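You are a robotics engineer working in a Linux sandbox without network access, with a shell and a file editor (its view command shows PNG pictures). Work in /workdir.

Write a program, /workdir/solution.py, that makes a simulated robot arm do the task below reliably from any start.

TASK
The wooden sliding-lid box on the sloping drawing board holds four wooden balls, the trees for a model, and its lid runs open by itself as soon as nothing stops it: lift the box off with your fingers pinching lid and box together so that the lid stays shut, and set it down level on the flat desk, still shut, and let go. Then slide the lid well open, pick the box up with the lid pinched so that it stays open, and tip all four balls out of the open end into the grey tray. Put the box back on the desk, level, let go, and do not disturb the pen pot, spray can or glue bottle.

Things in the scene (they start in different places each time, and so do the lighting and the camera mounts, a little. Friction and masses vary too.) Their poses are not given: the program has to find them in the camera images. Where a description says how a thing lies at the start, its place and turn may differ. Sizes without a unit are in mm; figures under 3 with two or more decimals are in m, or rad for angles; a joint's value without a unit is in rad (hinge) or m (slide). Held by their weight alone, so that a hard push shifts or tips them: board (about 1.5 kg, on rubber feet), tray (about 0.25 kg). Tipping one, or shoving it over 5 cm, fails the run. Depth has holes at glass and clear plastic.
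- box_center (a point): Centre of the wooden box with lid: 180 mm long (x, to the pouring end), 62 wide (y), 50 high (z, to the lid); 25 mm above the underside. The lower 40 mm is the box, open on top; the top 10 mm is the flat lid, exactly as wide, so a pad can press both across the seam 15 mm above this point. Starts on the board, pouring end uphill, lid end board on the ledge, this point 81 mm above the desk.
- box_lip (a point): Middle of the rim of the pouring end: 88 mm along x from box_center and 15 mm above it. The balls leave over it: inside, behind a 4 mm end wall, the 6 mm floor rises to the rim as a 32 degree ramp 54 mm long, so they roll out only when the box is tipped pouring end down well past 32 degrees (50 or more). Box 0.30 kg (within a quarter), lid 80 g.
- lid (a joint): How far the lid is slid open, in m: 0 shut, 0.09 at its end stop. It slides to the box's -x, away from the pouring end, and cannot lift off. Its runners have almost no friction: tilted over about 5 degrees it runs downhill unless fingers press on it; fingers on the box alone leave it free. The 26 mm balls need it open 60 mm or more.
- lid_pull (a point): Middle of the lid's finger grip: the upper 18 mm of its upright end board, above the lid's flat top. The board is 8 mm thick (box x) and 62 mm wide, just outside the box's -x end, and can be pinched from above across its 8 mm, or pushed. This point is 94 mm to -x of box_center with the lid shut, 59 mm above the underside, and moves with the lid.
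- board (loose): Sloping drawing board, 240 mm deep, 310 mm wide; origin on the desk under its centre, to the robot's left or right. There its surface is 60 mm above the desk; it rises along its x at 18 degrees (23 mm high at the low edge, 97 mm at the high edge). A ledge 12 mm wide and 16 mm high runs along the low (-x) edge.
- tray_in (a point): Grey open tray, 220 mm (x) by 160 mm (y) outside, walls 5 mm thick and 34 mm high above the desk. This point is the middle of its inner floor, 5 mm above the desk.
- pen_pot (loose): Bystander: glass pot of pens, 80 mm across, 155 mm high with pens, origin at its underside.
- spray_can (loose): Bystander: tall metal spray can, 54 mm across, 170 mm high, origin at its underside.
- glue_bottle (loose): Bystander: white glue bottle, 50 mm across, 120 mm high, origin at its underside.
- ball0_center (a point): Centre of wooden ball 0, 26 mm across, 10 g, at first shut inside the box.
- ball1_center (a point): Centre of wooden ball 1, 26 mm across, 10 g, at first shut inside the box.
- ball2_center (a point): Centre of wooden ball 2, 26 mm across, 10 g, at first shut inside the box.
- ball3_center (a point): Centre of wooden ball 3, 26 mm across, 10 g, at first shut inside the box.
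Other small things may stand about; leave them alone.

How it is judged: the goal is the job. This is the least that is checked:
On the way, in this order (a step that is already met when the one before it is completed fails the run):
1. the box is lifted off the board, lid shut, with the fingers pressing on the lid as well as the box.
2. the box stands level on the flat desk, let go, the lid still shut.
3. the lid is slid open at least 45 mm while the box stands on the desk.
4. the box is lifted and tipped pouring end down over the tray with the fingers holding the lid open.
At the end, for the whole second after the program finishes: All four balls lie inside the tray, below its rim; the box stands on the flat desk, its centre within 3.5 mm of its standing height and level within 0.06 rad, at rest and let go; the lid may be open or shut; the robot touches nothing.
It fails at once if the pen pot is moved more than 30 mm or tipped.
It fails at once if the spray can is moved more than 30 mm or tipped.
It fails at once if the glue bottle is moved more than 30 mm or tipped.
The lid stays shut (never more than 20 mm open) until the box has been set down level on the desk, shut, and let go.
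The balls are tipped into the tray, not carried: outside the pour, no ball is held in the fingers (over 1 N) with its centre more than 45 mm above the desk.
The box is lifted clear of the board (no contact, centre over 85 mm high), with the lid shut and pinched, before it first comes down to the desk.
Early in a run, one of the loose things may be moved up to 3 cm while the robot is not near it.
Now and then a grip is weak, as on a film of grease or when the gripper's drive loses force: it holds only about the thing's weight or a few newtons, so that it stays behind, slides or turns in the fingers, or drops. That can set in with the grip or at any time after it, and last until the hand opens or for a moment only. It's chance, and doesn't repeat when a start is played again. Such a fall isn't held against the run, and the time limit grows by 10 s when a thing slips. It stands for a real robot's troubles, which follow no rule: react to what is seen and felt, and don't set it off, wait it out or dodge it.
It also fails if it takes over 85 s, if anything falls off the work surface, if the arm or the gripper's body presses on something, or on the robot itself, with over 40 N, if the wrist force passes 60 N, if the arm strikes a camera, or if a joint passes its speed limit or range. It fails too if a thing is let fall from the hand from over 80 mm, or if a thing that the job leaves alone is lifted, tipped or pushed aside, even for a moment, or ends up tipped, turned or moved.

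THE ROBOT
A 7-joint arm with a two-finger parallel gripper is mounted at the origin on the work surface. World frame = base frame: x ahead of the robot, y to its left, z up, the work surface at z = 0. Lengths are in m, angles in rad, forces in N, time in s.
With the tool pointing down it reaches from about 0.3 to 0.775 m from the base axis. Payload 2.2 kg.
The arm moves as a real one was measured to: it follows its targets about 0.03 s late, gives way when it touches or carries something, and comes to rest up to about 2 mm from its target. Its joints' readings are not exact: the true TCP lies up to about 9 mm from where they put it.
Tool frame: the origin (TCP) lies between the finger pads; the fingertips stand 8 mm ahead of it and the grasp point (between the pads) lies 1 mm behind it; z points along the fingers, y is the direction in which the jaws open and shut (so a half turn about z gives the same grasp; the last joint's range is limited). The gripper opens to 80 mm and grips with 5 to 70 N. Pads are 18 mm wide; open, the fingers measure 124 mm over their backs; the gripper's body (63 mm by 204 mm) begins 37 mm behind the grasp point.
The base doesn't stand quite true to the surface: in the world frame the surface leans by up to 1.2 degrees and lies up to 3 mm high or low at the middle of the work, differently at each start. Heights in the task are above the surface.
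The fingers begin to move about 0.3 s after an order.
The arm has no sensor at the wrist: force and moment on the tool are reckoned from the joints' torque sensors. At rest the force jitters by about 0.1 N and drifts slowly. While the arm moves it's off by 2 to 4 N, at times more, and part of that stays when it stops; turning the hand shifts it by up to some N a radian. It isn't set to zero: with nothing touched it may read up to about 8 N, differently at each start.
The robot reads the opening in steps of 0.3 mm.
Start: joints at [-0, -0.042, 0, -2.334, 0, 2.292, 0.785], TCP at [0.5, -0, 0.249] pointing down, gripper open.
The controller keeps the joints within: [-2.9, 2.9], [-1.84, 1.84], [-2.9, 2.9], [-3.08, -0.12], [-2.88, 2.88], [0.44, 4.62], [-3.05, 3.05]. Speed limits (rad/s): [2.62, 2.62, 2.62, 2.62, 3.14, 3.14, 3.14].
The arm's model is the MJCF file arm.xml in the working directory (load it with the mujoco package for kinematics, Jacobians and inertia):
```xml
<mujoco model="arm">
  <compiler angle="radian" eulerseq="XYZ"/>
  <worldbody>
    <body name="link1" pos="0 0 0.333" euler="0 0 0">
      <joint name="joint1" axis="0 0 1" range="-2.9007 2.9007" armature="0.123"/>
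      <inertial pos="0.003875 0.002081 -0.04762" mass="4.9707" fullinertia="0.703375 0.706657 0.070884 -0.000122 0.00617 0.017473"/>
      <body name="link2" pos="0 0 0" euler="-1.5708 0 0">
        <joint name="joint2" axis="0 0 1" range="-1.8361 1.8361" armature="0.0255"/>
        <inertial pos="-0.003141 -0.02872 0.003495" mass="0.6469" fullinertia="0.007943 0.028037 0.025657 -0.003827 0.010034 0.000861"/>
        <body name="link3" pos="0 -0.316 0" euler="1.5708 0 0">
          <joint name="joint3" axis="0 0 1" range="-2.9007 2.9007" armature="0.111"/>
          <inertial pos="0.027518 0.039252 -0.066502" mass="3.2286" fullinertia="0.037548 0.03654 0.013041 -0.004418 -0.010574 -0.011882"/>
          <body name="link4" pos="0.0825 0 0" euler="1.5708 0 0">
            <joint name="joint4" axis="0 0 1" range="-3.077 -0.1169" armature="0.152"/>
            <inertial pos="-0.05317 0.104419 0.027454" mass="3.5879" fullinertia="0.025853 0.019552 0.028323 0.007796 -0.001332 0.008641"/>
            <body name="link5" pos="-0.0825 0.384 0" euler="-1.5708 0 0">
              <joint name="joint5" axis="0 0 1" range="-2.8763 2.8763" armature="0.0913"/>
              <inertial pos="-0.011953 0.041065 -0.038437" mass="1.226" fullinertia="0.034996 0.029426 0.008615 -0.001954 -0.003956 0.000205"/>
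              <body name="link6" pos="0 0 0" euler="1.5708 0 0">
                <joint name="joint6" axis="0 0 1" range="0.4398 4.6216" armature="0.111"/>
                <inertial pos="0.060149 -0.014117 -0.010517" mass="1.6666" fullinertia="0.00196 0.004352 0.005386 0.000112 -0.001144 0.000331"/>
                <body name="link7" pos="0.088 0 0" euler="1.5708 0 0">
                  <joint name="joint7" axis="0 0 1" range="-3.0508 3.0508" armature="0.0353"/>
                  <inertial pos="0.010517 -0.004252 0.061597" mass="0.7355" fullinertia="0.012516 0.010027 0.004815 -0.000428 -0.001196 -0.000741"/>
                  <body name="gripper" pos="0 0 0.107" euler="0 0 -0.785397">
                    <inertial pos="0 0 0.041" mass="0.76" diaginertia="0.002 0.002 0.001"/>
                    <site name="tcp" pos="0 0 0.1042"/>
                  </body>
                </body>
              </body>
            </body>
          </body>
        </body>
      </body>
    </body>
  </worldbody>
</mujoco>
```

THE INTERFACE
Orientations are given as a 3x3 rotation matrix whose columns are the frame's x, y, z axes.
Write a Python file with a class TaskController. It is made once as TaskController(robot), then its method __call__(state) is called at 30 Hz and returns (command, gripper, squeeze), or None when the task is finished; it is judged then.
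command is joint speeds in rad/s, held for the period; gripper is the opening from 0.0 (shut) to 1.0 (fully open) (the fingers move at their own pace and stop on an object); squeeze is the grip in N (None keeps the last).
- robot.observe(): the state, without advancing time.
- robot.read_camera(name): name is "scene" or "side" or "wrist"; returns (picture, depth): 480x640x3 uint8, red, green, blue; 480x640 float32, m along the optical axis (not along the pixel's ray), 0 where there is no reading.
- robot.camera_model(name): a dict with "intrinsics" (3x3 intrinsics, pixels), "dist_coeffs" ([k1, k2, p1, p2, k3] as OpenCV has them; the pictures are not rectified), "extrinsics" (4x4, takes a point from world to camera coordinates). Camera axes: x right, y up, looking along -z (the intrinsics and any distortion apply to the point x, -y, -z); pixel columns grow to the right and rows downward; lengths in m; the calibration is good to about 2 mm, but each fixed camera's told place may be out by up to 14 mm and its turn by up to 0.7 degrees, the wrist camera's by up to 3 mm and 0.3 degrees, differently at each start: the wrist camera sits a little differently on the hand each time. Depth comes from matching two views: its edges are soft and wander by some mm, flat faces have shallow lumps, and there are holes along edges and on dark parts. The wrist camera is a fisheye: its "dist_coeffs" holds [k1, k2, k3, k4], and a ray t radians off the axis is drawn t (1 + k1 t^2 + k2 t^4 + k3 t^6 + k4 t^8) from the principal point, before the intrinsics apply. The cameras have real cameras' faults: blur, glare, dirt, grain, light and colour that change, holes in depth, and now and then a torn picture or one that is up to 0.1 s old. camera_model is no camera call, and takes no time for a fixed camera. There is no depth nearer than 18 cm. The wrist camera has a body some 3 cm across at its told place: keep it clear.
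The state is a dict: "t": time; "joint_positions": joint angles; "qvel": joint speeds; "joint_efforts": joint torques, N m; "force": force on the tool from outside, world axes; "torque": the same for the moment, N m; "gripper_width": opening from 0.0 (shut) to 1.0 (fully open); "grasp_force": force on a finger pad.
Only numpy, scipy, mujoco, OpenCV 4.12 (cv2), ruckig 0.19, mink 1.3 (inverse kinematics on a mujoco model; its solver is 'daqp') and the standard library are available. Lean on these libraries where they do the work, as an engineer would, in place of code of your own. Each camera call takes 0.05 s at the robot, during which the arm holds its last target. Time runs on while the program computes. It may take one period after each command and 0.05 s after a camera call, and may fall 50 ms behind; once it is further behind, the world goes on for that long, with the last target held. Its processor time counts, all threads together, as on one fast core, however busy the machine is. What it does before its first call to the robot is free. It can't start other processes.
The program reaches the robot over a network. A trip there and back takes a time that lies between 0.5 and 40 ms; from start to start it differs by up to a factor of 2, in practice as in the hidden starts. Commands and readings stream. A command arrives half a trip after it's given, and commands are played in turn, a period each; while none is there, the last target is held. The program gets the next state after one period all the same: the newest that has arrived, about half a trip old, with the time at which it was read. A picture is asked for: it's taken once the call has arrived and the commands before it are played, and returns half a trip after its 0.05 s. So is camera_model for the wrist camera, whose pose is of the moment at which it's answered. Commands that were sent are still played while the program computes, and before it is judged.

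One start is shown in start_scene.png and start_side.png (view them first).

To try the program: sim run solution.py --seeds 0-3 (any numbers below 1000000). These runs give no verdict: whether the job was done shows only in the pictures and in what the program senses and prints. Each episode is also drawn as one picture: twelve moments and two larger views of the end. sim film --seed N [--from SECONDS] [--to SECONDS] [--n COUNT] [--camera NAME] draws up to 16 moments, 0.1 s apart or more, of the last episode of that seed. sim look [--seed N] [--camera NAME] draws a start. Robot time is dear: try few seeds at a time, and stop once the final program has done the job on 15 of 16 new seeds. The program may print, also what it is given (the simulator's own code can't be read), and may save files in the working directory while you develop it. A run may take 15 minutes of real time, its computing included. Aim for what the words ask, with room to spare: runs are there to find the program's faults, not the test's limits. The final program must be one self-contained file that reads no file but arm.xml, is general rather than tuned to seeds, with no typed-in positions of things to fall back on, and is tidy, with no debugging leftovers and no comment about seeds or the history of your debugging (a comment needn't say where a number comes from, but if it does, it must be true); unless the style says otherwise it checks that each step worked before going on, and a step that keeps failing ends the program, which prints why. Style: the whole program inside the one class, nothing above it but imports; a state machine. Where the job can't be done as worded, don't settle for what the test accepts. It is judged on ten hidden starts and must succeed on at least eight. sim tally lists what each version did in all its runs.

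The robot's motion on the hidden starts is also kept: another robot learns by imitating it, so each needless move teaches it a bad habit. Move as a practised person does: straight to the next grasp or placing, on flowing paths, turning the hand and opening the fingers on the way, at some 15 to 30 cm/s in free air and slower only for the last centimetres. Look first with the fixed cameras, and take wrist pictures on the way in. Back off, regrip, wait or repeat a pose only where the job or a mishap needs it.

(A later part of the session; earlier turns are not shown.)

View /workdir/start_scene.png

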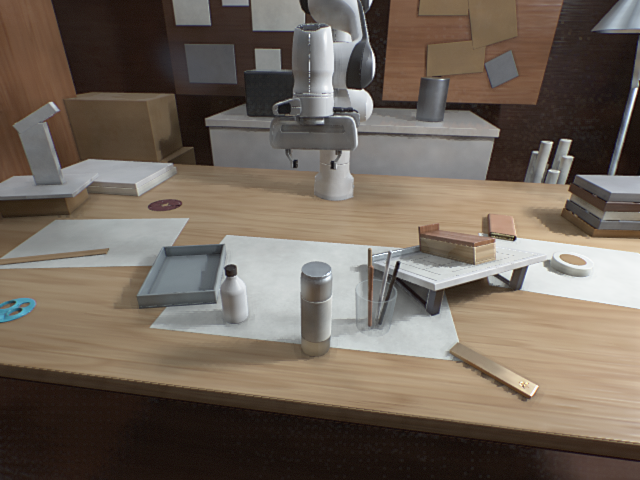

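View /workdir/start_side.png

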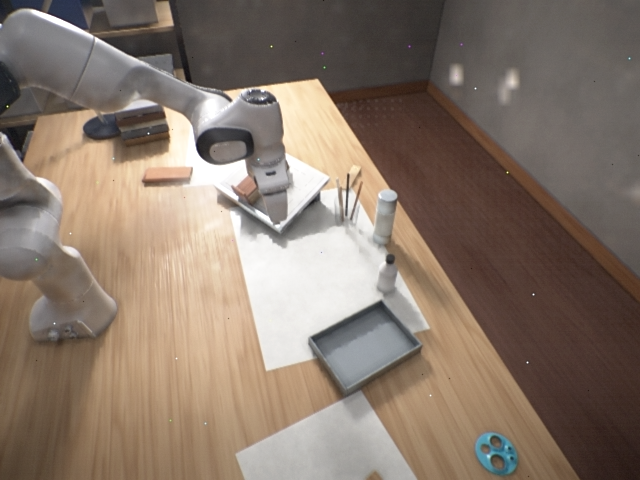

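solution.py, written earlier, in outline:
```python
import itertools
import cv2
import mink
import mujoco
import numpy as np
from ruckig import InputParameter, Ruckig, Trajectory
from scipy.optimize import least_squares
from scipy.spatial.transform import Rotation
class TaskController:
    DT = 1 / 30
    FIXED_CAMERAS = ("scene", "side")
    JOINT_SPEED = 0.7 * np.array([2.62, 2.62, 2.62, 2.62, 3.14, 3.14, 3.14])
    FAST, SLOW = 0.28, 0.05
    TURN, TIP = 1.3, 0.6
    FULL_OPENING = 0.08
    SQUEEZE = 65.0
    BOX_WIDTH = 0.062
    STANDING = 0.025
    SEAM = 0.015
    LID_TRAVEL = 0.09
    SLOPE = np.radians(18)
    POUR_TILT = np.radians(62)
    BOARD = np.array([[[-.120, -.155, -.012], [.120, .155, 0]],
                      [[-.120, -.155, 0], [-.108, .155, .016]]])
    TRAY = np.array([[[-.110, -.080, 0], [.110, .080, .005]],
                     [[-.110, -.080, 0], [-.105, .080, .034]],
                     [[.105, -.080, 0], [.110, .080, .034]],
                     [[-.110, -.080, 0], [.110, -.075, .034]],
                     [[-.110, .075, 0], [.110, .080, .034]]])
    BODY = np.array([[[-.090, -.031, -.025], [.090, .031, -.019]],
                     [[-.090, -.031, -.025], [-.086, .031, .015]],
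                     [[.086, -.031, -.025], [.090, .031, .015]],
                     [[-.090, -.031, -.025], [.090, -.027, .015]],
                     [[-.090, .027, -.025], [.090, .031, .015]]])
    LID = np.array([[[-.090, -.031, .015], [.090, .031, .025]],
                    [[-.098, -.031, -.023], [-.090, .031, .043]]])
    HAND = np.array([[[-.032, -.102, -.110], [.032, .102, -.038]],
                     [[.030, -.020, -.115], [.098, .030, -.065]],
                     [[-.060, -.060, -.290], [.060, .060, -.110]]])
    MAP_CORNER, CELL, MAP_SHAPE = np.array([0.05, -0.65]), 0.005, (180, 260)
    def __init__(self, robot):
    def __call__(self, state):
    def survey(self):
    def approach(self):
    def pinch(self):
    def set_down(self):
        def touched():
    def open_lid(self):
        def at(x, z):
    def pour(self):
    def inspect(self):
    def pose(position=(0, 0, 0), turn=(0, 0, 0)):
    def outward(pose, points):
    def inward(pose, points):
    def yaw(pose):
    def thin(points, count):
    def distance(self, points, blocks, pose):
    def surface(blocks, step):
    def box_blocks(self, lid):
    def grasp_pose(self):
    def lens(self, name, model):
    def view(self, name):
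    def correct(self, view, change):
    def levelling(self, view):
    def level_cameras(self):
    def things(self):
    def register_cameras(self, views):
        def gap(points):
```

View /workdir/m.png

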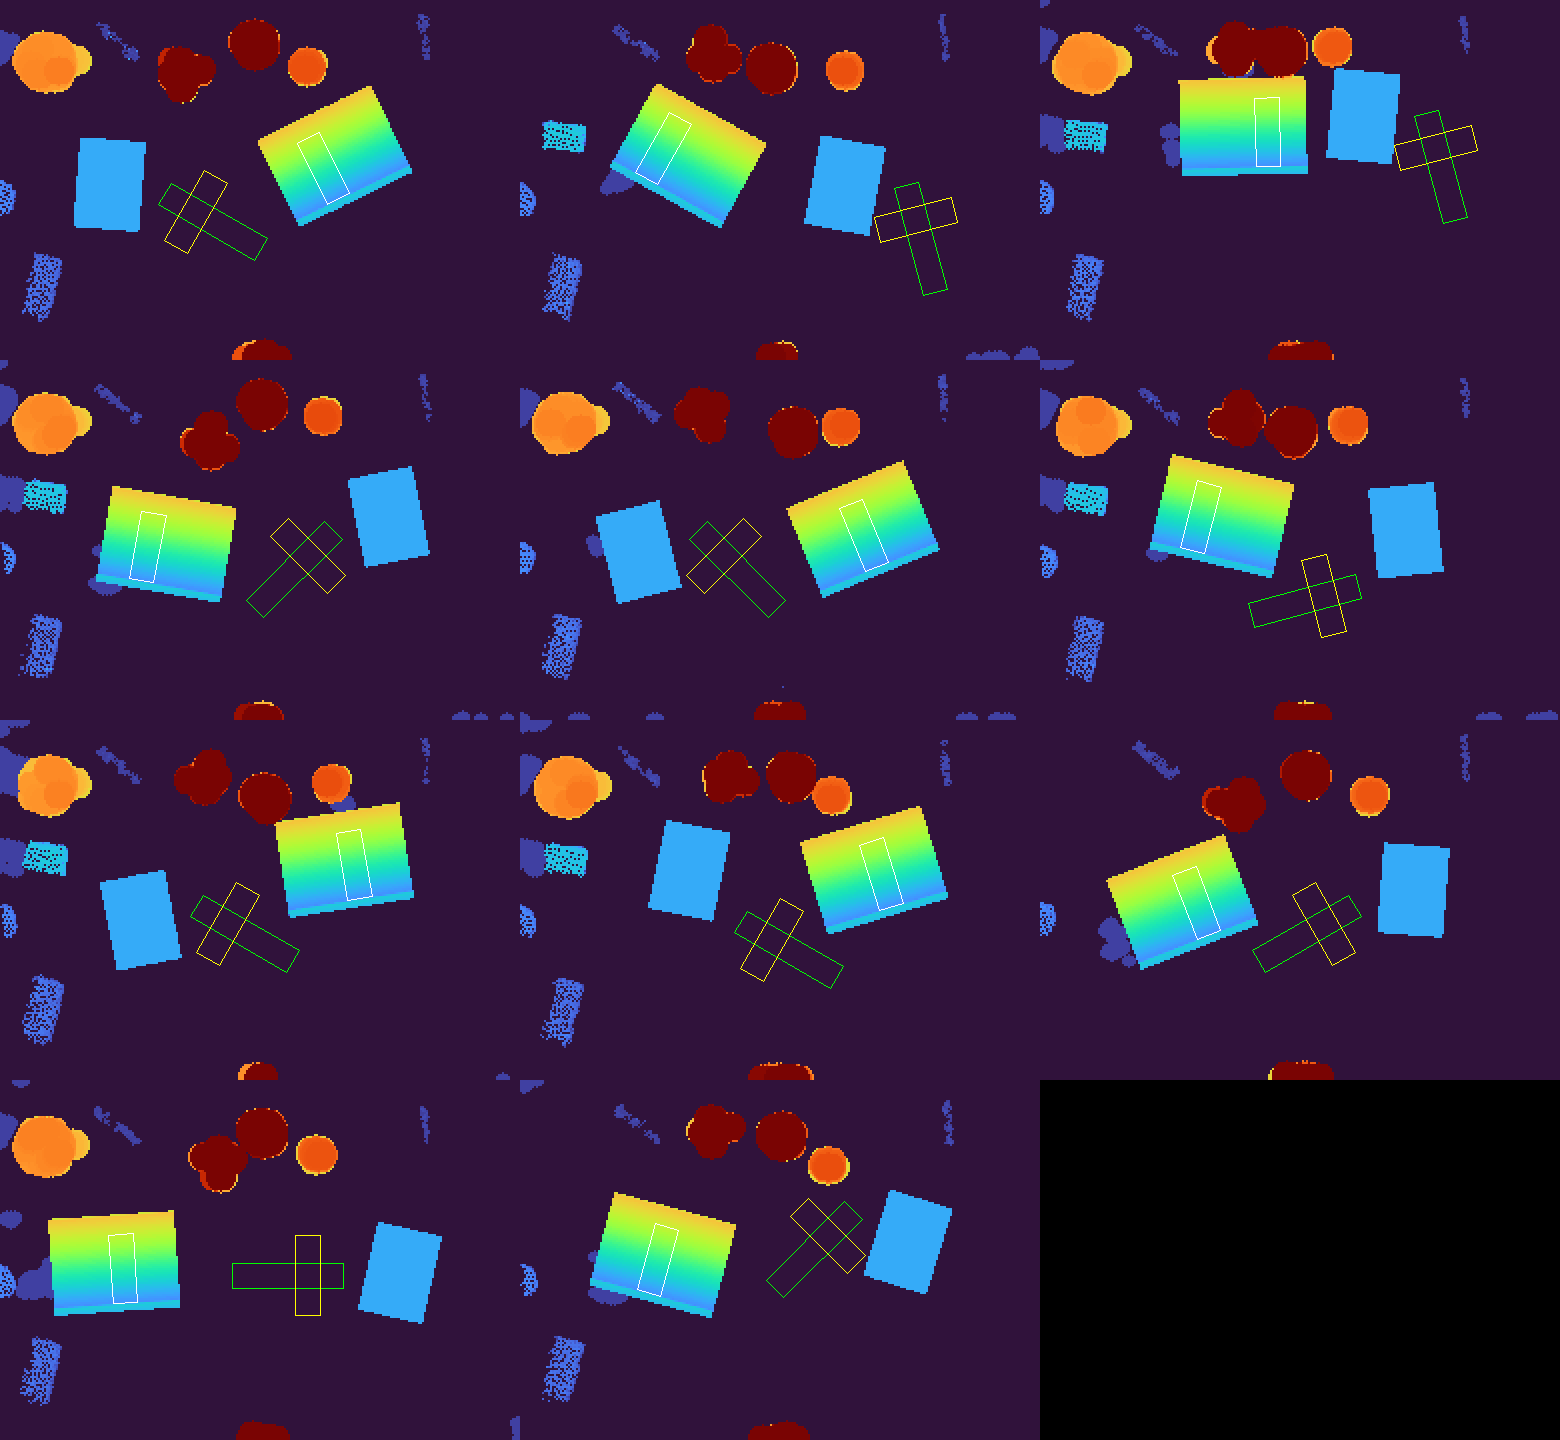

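```bash
cd /workdir; cat > wrap.txt <<'E'


import pickle, time, traceback
Base = TaskController
class Rec:
    def __init__(s, r, o): s.r=r; s.o=o
    def observe(s): return s.r.observe()
    def read_camera(s, n):
        v=s.r.read_camera(n); s.o.ev.append(('cam',n,s.o.sensed['t'],s.o.state.__name__,v,s.o.sensed)); return v
    def camera_model(s, n):
        v=s.r.camera_model(n); s.o.ev.append(('model',n,v)); return v
class TaskController(Base):
    def __init__(s, r):
        s.ev=[]; s.log=[]; s.last=None; s.snap=[]; s.t_in=0; s.count={}
        Base.__init__(s, Rec(r,s))
    def view(s, n):
        v=Base.view(s,n)
        s.snap.append(dict(name=n,t=s.sensed['t'],state=s.state.__name__,pose=v['pose'].copy(),picture=v['picture'],depth=v['depth'],sensed=s.sensed,
            attrs={k:(None if getattr(s,k,None) is None else np.copy(getattr(s,k))) for k in ('base','box','lid','board','tray','held','spot','target')}))
        return v
    def __call__(s, st):
        try: out=Base.__call__(s, st)
        except Exception:
            print(traceback.format_exc()); out=None
        name=s.state.__name__ if s.state else None
        if s.state is not s.last:
            s.last=s.state; s.t_in=st['t']; s.count[name]=s.count.get(name,0)+1
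            b=s.box
            print('%.2f'%st['t'],name,'' if b is None else (b[:3,3].round(4),np.degrees(cv2.Rodrigues(b[:3,:3])[0].ravel()).round(1),round(float(s.lid),3)),'w%.1f f%.0f'%(st['gripper_width']*80,st['grasp_force']))
        s.log.append((name,st,s.target.copy(),s.opening))
        if out is not None and 'INJECT' in globals(): out=INJECT(s,name,st,out)
        if out is None:
            k='%.4f'%[e for e in s.ev if e[:2]==('model','scene')][0][2]['extrinsics'][0,3]
            print('key',k)
            pickle.dump(dict(log=s.log,snap=s.snap,models=[e for e in s.ev if e[0]=='model'],base=s.base),open(f'/workdir/d/run_{k}.pkl','wb'))
        return out
E
cat > dev.sh <<'E'
#!/bin/bash
cat solution.py wrap.txt $2 > dev.py; sim run dev.py --seeds $1
E
chmod +x dev.sh; time ./dev.sh 0-1
```

```text
seed 0: ran (18.96 s, 0.56 s of it while the program computed)
  peaks (forces smoothed over 0.04 s; joint_speed as a share of its limit): {'wrist_N': 27.4, 'joint_speed': 0.75}
  printed:
    0.00 survey (array([0.5568, 0.2478, 0.0808]), array([ -2.2, -17.8, -14. ]), 0.0) w80.1 f0
    0.68 approach (array([0.5568, 0.2478, 0.0808]), array([ -2.2, -17.8, -14. ]), 0.0) w80.1 f0
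    3.20 pinch (array([0.5573, 0.2485, 0.0802]), array([ -2.4, -18.1, -13.4]), 0.0) w80.1 f0
    3.77 set_down (array([0.5573, 0.2485, 0.0802]), array([ -2.4, -18.1, -13.4]), 0.0) w61.2 f65
    6.85 open_lid (array([ 0.36 , -0.06 ,  0.025]), array([  0.,   0., -75.]), 0.0) w72.1 f0
    9.89 pinch (array([ 0.36 , -0.06 ,  0.025]), array([  0.,   0., -75.]), 0.09) w80.1 f0
    10.45 pour (array([ 0.36 , -0.06 ,  0.025]), array([  0.,   0., -75.]), 0.09) w61.2 f65
    13.53 set_down (array([ 0.36 , -0.06 ,  0.025]), array([  0.,   0., -75.]), 0.09) w61.2 f65
    16.03 inspect (array([ 0.3589, -0.0607,  0.0245]), array([  0.1,   0.2, -75. ]), 0.09) w72.1 f0
    17.44 None (array([ 0.3589, -0.0607,  0.0245]), array([  0.1,   0.2, -75. ]), 0.09) w80.1 f0
    key 0.0703
seed 1: ran (18.02 s, 0.18 s of it while the program computed)
  peaks (forces smoothed over 0.04 s; joint_speed as a share of its limit): {'wrist_N': 24.01, 'joint_speed': 0.76}
  printed:
    0.00 survey (array([ 0.5286, -0.159 ,  0.0803]), array([  4.1, -17.7,  25.6]), 0.0) w80.1 f0
    0.41 approach (array([ 0.5286, -0.159 ,  0.0803]), array([  4.1, -17.7,  25.6]), 0.0) w80.1 f0
    2.52 pinch (array([ 0.5338, -0.1525,  0.0809]), array([  4.3, -17.6,  26. ]), 0.0) w80.1 f0
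    3.08 set_down (array([ 0.5338, -0.1525,  0.0809]), array([  4.3, -17.6,  26. ]), 0.0) w61.2 f65
    6.05 open_lid (array([0.42 , 0.16 , 0.025]), array([ 0.,  0., 60.]), 0.0) w72.1 f0
    9.12 pinch (array([0.42 , 0.16 , 0.025]), array([ 0.,  0., 60.]), 0.09) w80.1 f0
    9.68 pour (array([0.42 , 0.16 , 0.025]), array([ 0.,  0., 60.]), 0.09) w61.2 f65
    12.65 set_down (array([0.42 , 0.16 , 0.025]), array([ 0.,  0., 60.]), 0.09) w61.2 f65
    15.12 inspect (array([0.4183, 0.1597, 0.0247]), array([-0.2,  0.3, 60. ]), 0.09) w72.1 f0
    16.52 None (array([0.4183, 0.1597, 0.0247]), array([-0.2,  0.3, 60. ]), 0.09) w80.1 f0
    key 0.0426
seed 0 drawn, picture: /workdir/pics/film_14_0.png
seed 1 drawn, picture: /workdir/pics/film_14_1.png
2 run

real	0m35.617s
user	0m0.031s
sys	0m0.007s
```

View /workdir/pics/film_14_0.png

```bash
cd /workdir; cat > sn.py <<'E'
import pickle,sys,numpy as np,cv2
o=pickle.load(open(f'd/run_{sys.argv[1]}.pkl','rb'))
t=[]
for i,s in enumerate(o['snap']):
    if len(sys.argv)>2 and not eval(sys.argv[2]): continue
    im=s['picture'][...,::-1].copy();cv2.putText(im,f"{i} {s['state']} {s['t']:.1f}",(5,20),0,0.7,(0,255,0),2);t.append(im)
while len(t)%3: t.append(t[0]*0)
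cv2.imwrite('m.png',np.vstack([np.hstack(t[i:i+3]) for i in range(0,len(t),3)]))
E
python sn.py 0.0703 "i in (3,6,9,10,11,12,13,14,15,19,20,21)"
```

View /workdir/m.png

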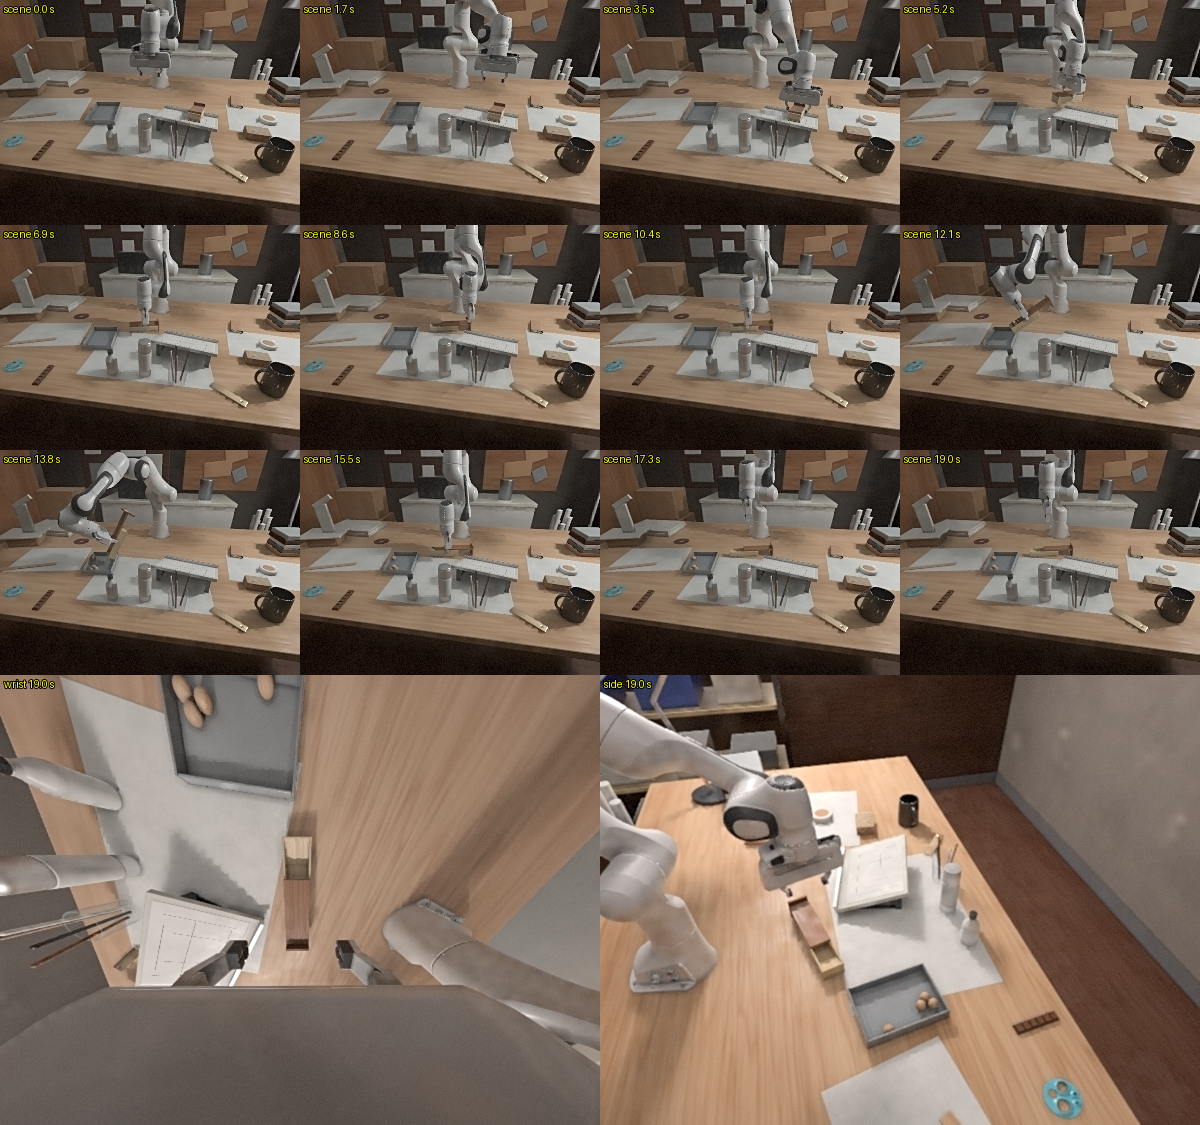

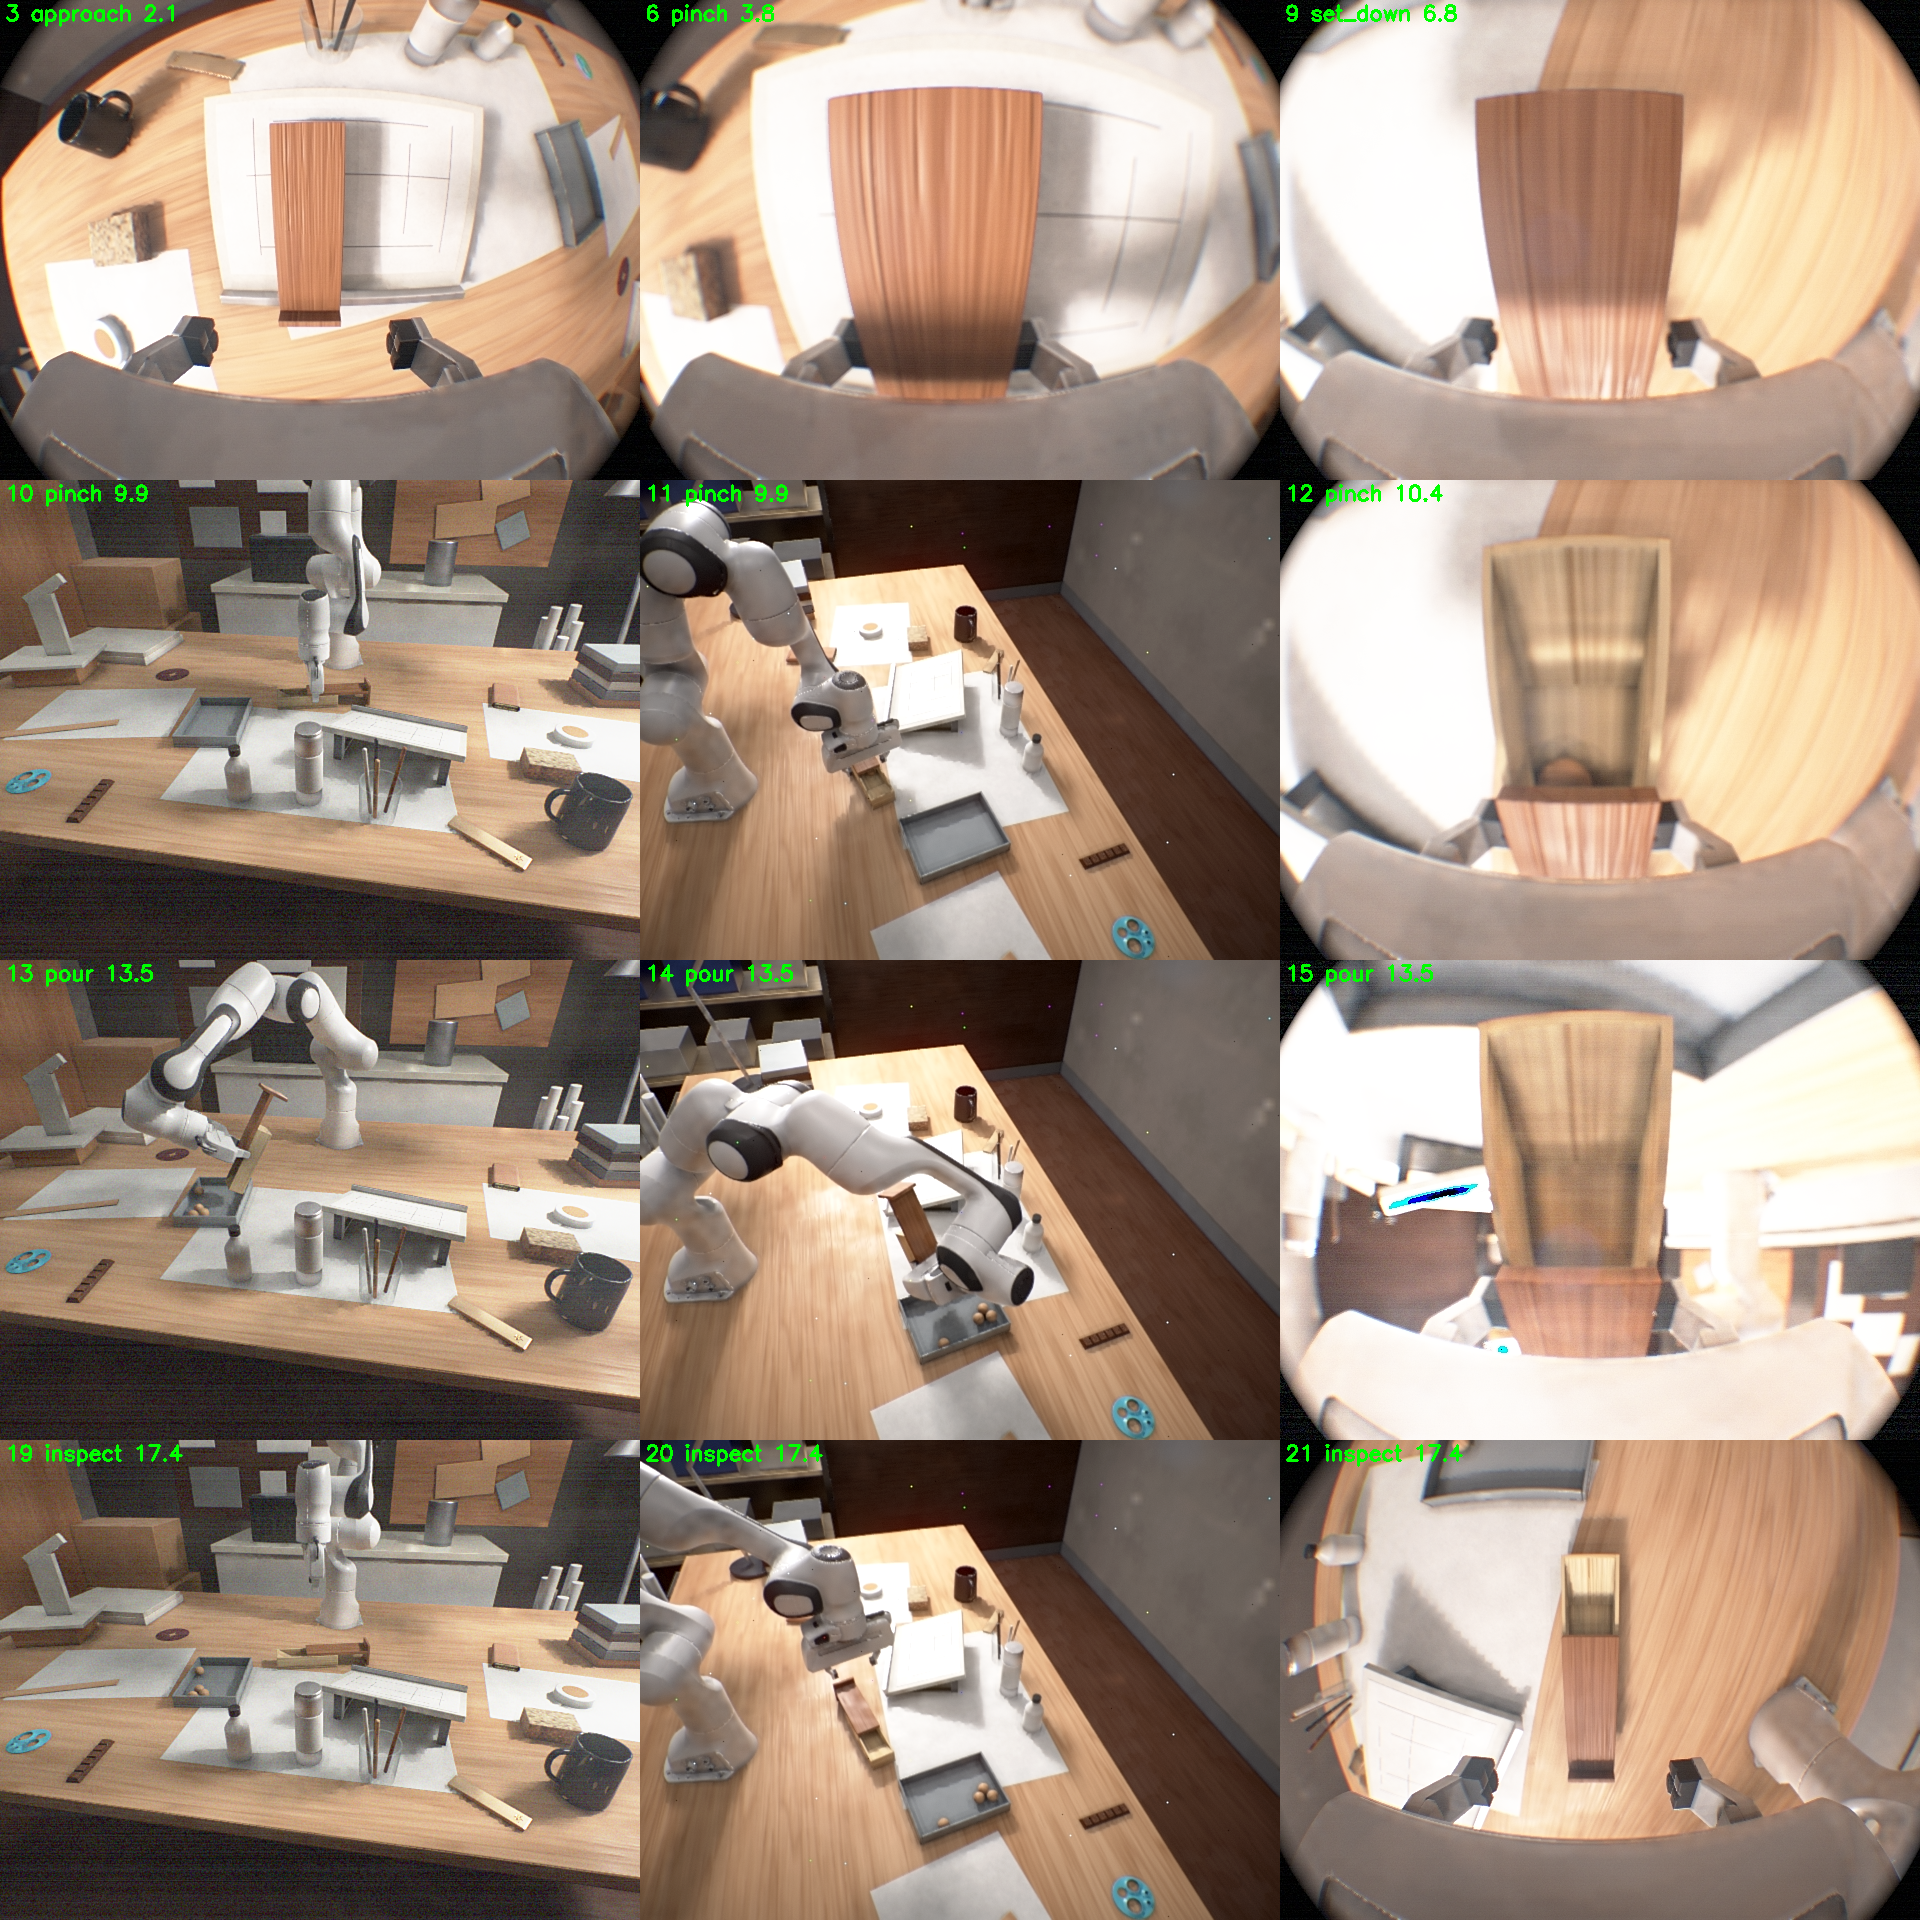

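```bash
cd /workdir; cat > pl.py <<'E'
import pickle,sys,numpy as np,cv2
from solution import TaskController as C
def plot(rows,t,names,fn,W=1800,H=190):
    ims=[]
    for title,Y in rows:
        Y=np.array(Y).reshape(len(t),-1);im=np.full((H,W,3),255,np.uint8);lo,hi=Y.min(),Y.max()+1e-9
        X=(40+(t-t[0])/(t[-1]-t[0])*(W-50)).astype(int)
        for s in range(int(t[0])+1,int(t[-1])+1):
            x=int(40+(s-t[0])/(t[-1]-t[0])*(W-50));cv2.line(im,(x,0),(x,H),(230,230,230));cv2.putText(im,str(s),(x,H-2),0,.4,(0,0,0))
        for v in np.linspace(lo,hi,5):
            y=int(H-12-(v-lo)/(hi-lo)*(H-28));cv2.line(im,(40,y),(W,y),(230,230,230));cv2.putText(im,'%.1f'%v,(0,y),0,.4,(0,0,0))
        for i in range(1,len(t)):
            if names[i]!=names[i-1]: cv2.line(im,(X[i],0),(X[i],H),(150,150,150));cv2.putText(im,str(names[i]),(X[i],24),0,.4,(90,90,90))
        for k in range(Y.shape[1]):
            cv2.polylines(im,[np.c_[X,(H-12-(Y[:,k]-lo)/(hi-lo)*(H-28)).astype(int)].astype(np.int32)],False,[(0,0,255),(0,160,0),(255,0,0),(0,0,0),(200,0,200),(0,180,180),(180,180,0)][k],1)
        cv2.putText(im,title,(50,12),0,.5,(0,0,0));ims.append(im)
    cv2.imwrite(fn,np.vstack(ims))
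o=pickle.load(open(f'd/run_{sys.argv[1]}.pkl','rb'));c=C(None);c.base=o['base'];L=o['log']
if len(sys.argv)>2: L=[l for l in L if float(sys.argv[2])<l[1]['t']<float(sys.argv[3])]
t=np.array([l[1]['t'] for l in L]);M=np.array([c.forward(l[1]['joint_positions']) for l in L]);T=np.array([c.forward(l[2]) for l in L])
Td=T[np.maximum(np.arange(len(T))-2,0)]
plot([('pos',M[:,:3,3]*1e3),('speed',np.r_[0,np.linalg.norm(np.diff(M[:,:3,3],axis=0),axis=1)/np.maximum(np.diff(t),.01)]*100),('err mm',(M-Td)[:,:3,3]*1e3),('force',[l[1]['force'] for l in L]),('torque tool',[m[:3,:3].T@l[1]['torque']*10 for l,m in zip(L,M)]),('grip',[(l[1]['gripper_width']*80,l[1]['grasp_force'],l[3]*1e3) for l in L]),('qvel',[l[1]['qvel'] for l in L])],t,[l[0] for l in L],'m2.png')
E
python pl.py 0.0703; cp m2.png m.png; python pl.py 0.0426
```

View /workdir/m.png

View /workdir/m2.png

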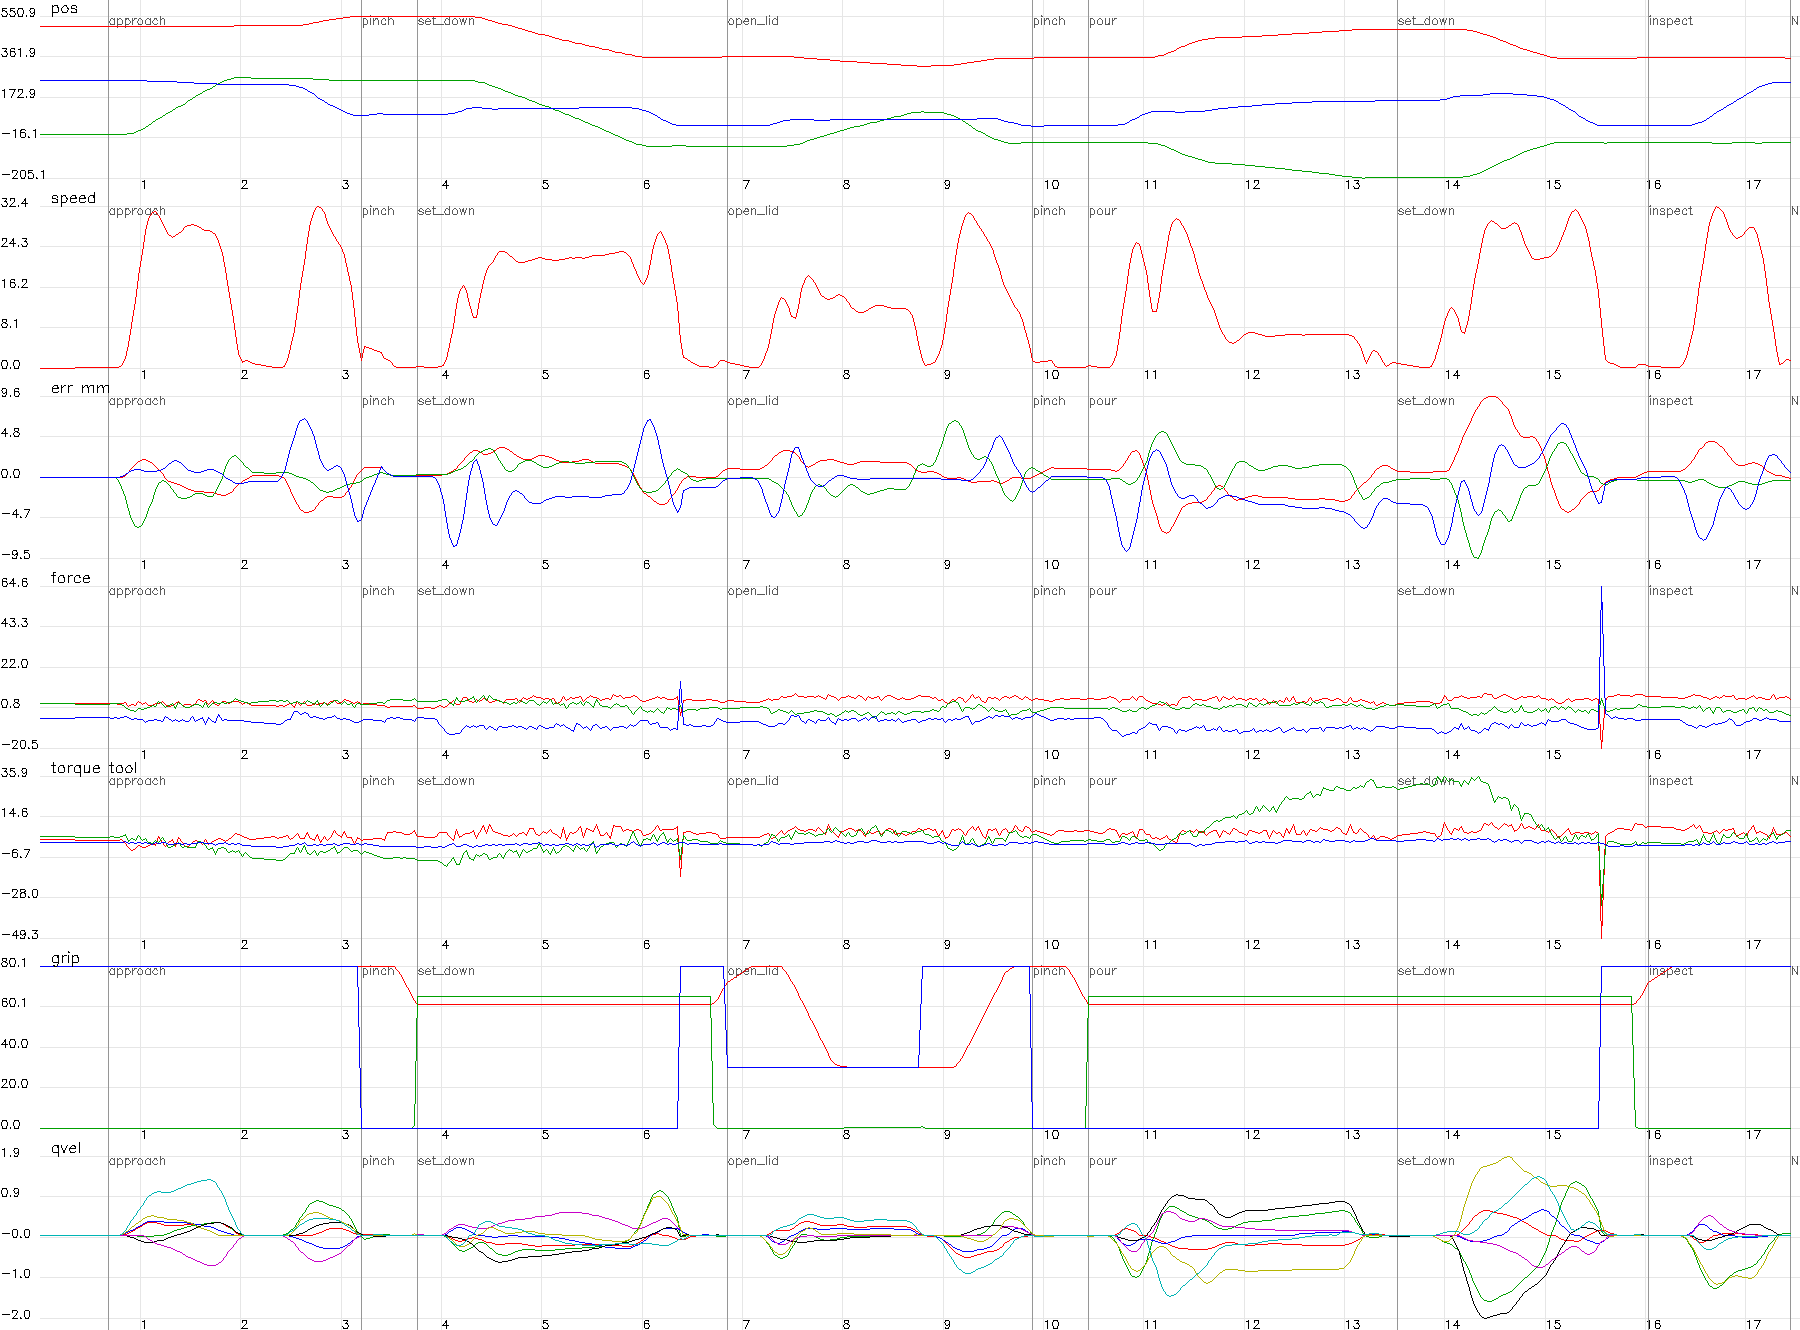

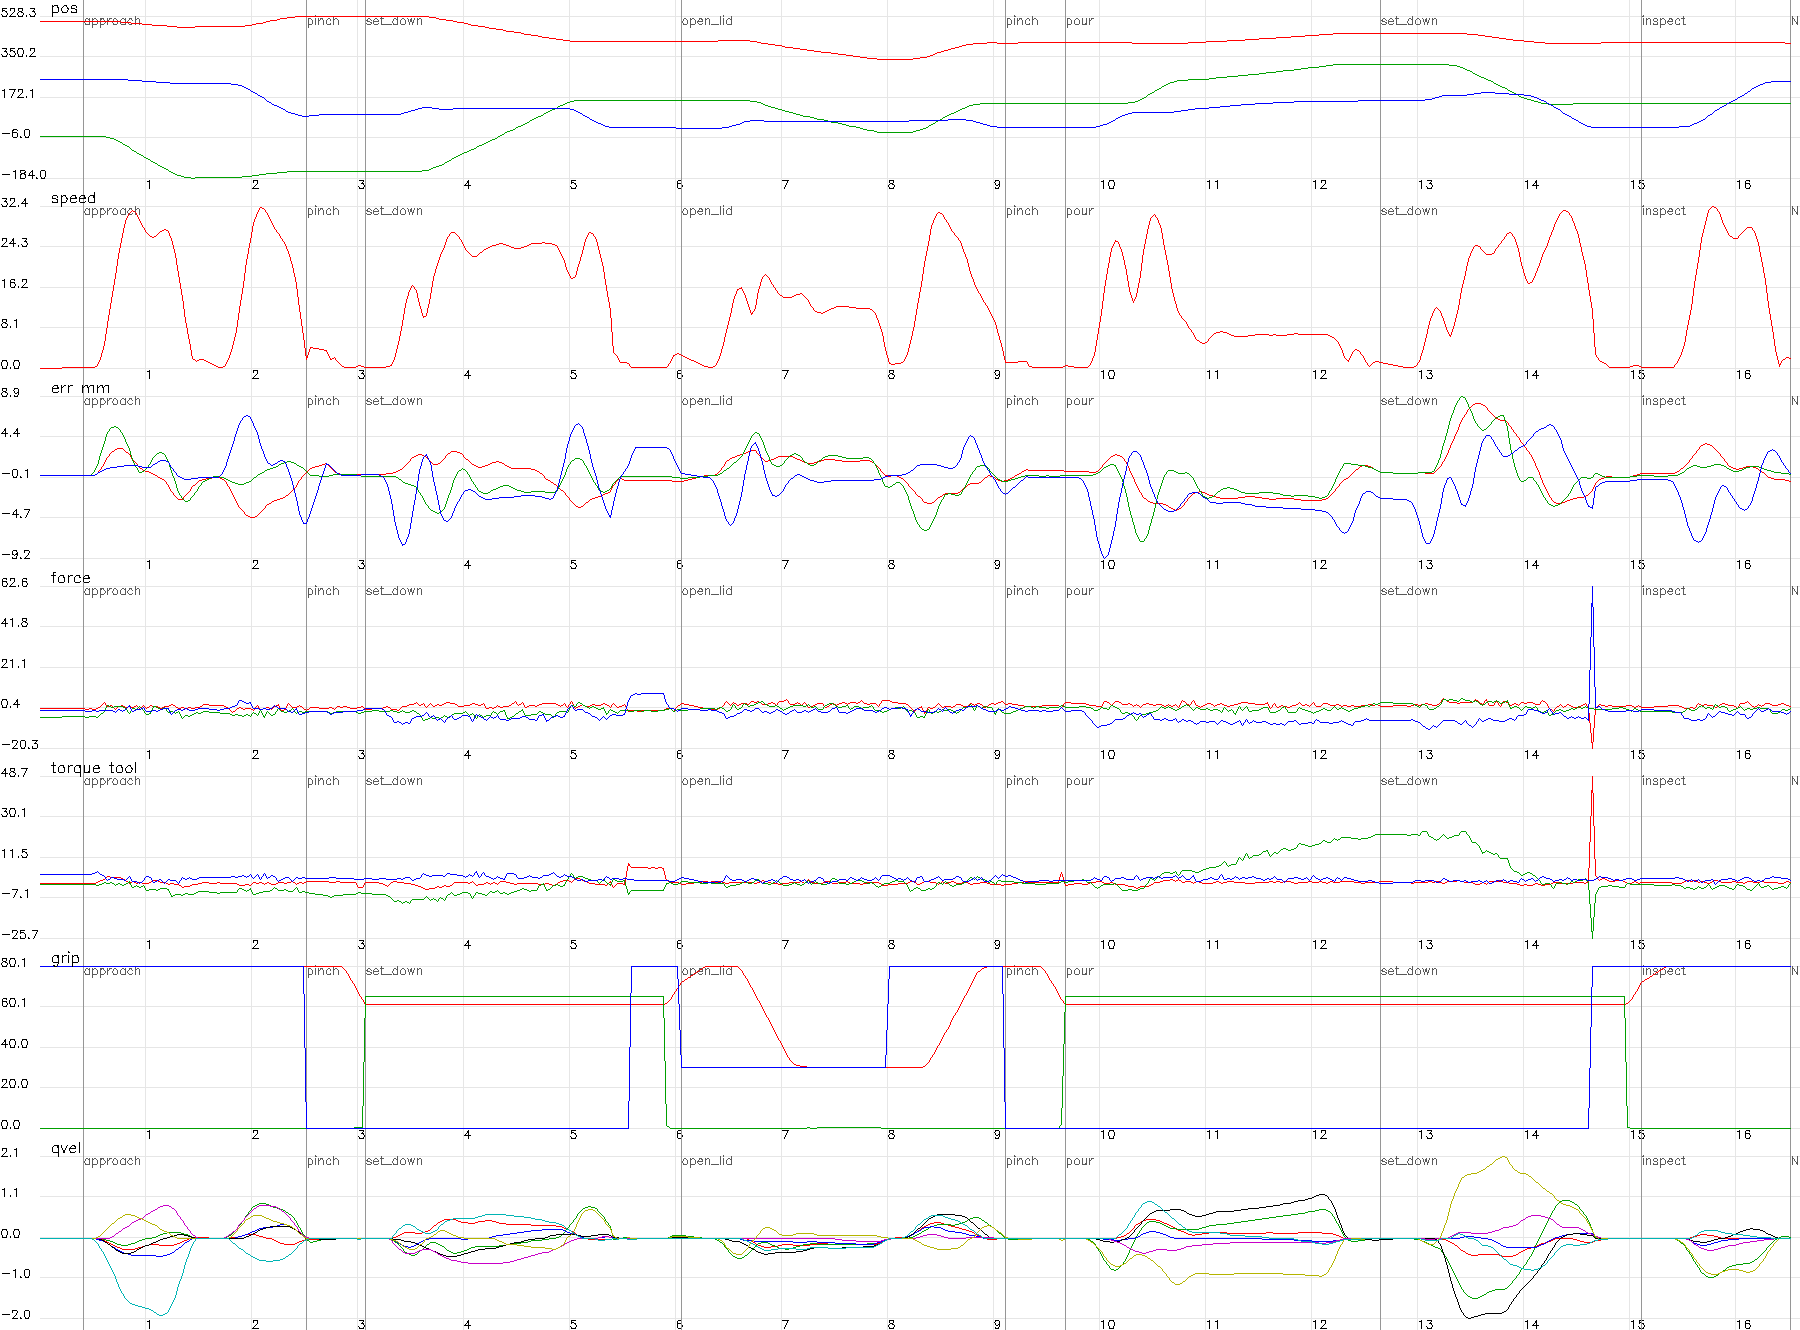

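```bash
cd /workdir; cat > bl.py <<'E'
import pickle,sys,numpy as np,cv2
from solution import TaskController as C
rows=[]
for k in sys.argv[1:]:
    o=pickle.load(open(f'd/run_{k}.pkl','rb'));row=[];row2=[]
    M={e[1]:e[2] for e in o['models']}
    for s in o['snap'][-9:]:
        if s['name']=='wrist':continue
        m=M[s['name']];u,v=np.meshgrid(np.arange(640.),np.arange(480.));xy=cv2.undistortPoints(np.stack([u,v],-1).reshape(-1,1,2),m['intrinsics'],m['dist_coeffs']).reshape(480,640,2)
        d=s['depth'];P=C.outward(s['pose'],np.dstack([xy[...,0]*d,-xy[...,1]*d,-d]))
        c=C.inward(s['pose'],s['attrs']['tray'][:3,3]);p=m['intrinsics']@np.array([c[0],-c[1],-c[2]]);p=(p[:2]/p[2]).astype(int)
        h=cv2.applyColorMap(np.clip(P[...,2]/0.045*255,0,255).astype(np.uint8),cv2.COLORMAP_TURBO);h[d==0]=0
        cr=lambda a:cv2.resize(a[p[1]-50:p[1]+50,p[0]-60:p[0]+60],(312,260),interpolation=0)
        row.append(cr(s['picture'][...,::-1]));row2.append(cr(h))
    rows+=[np.hstack(row),np.hstack(row2)]
cv2.imwrite('m.png',np.vstack(rows))
E
python bl.py 0.0703 0.0426
```

View /workdir/m.png

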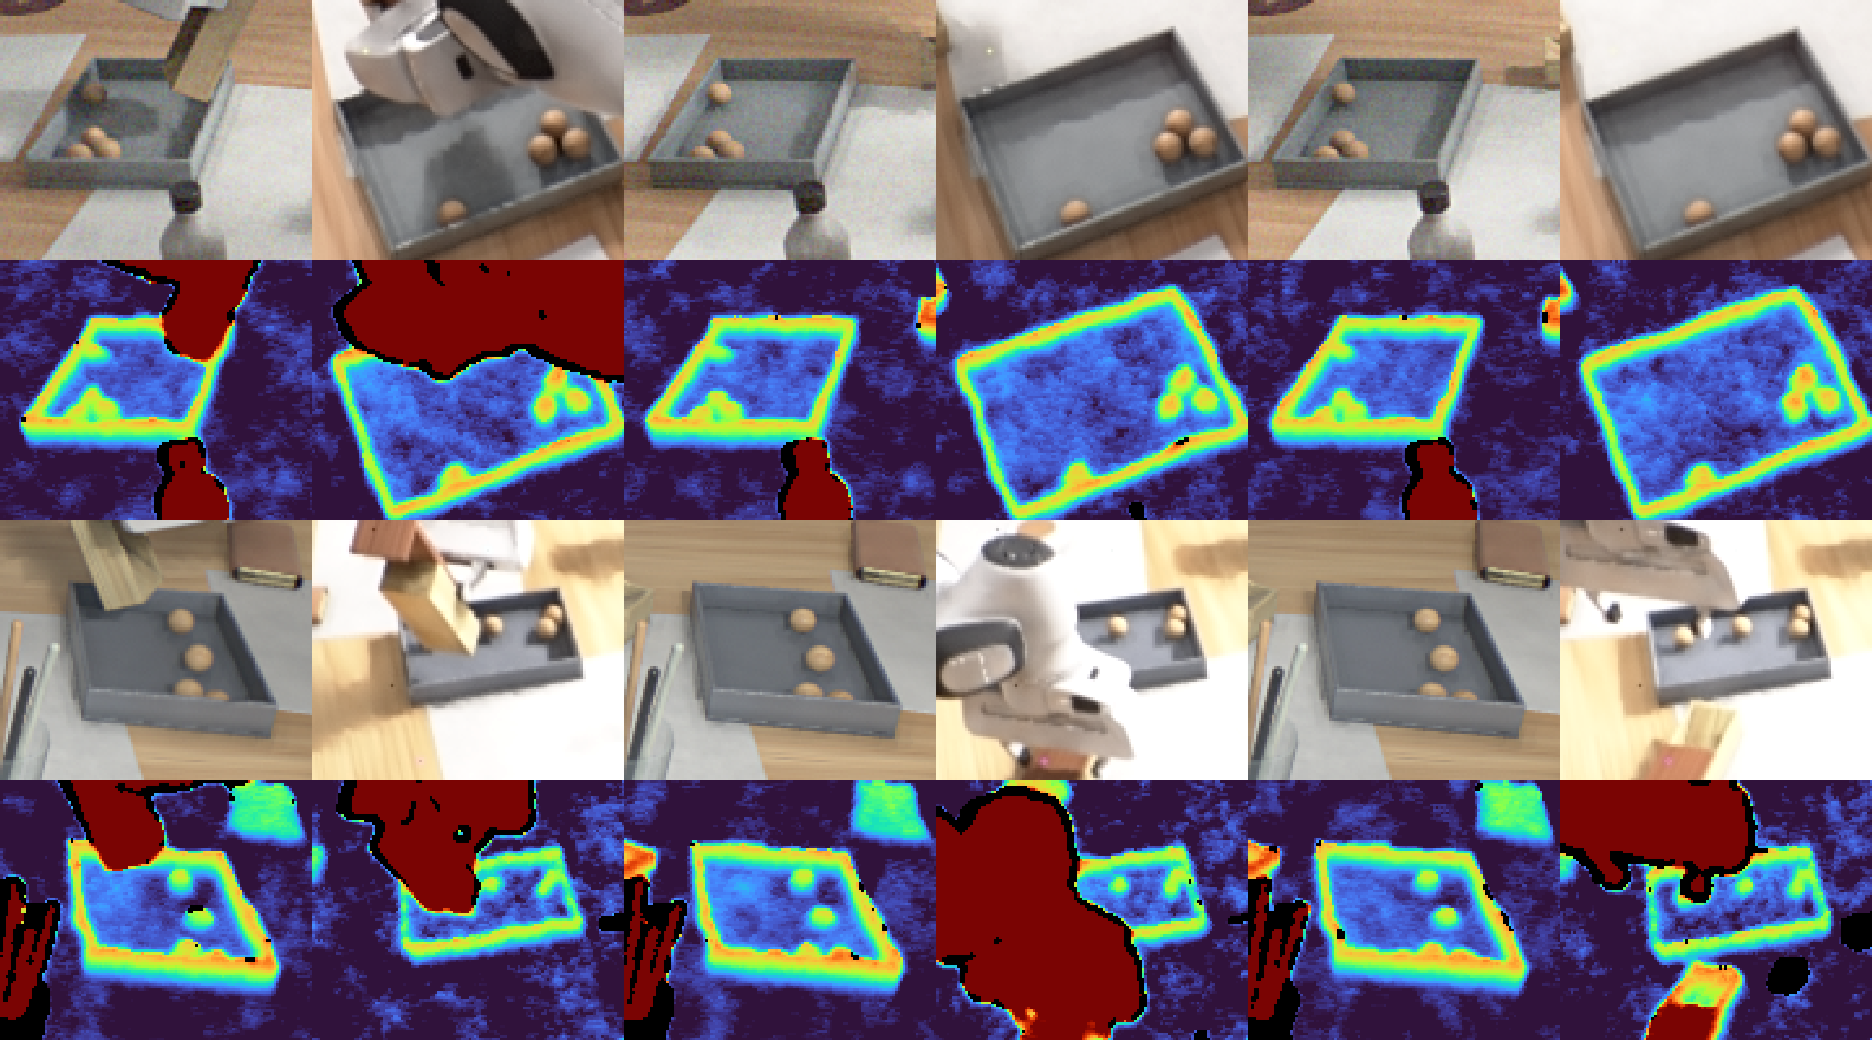

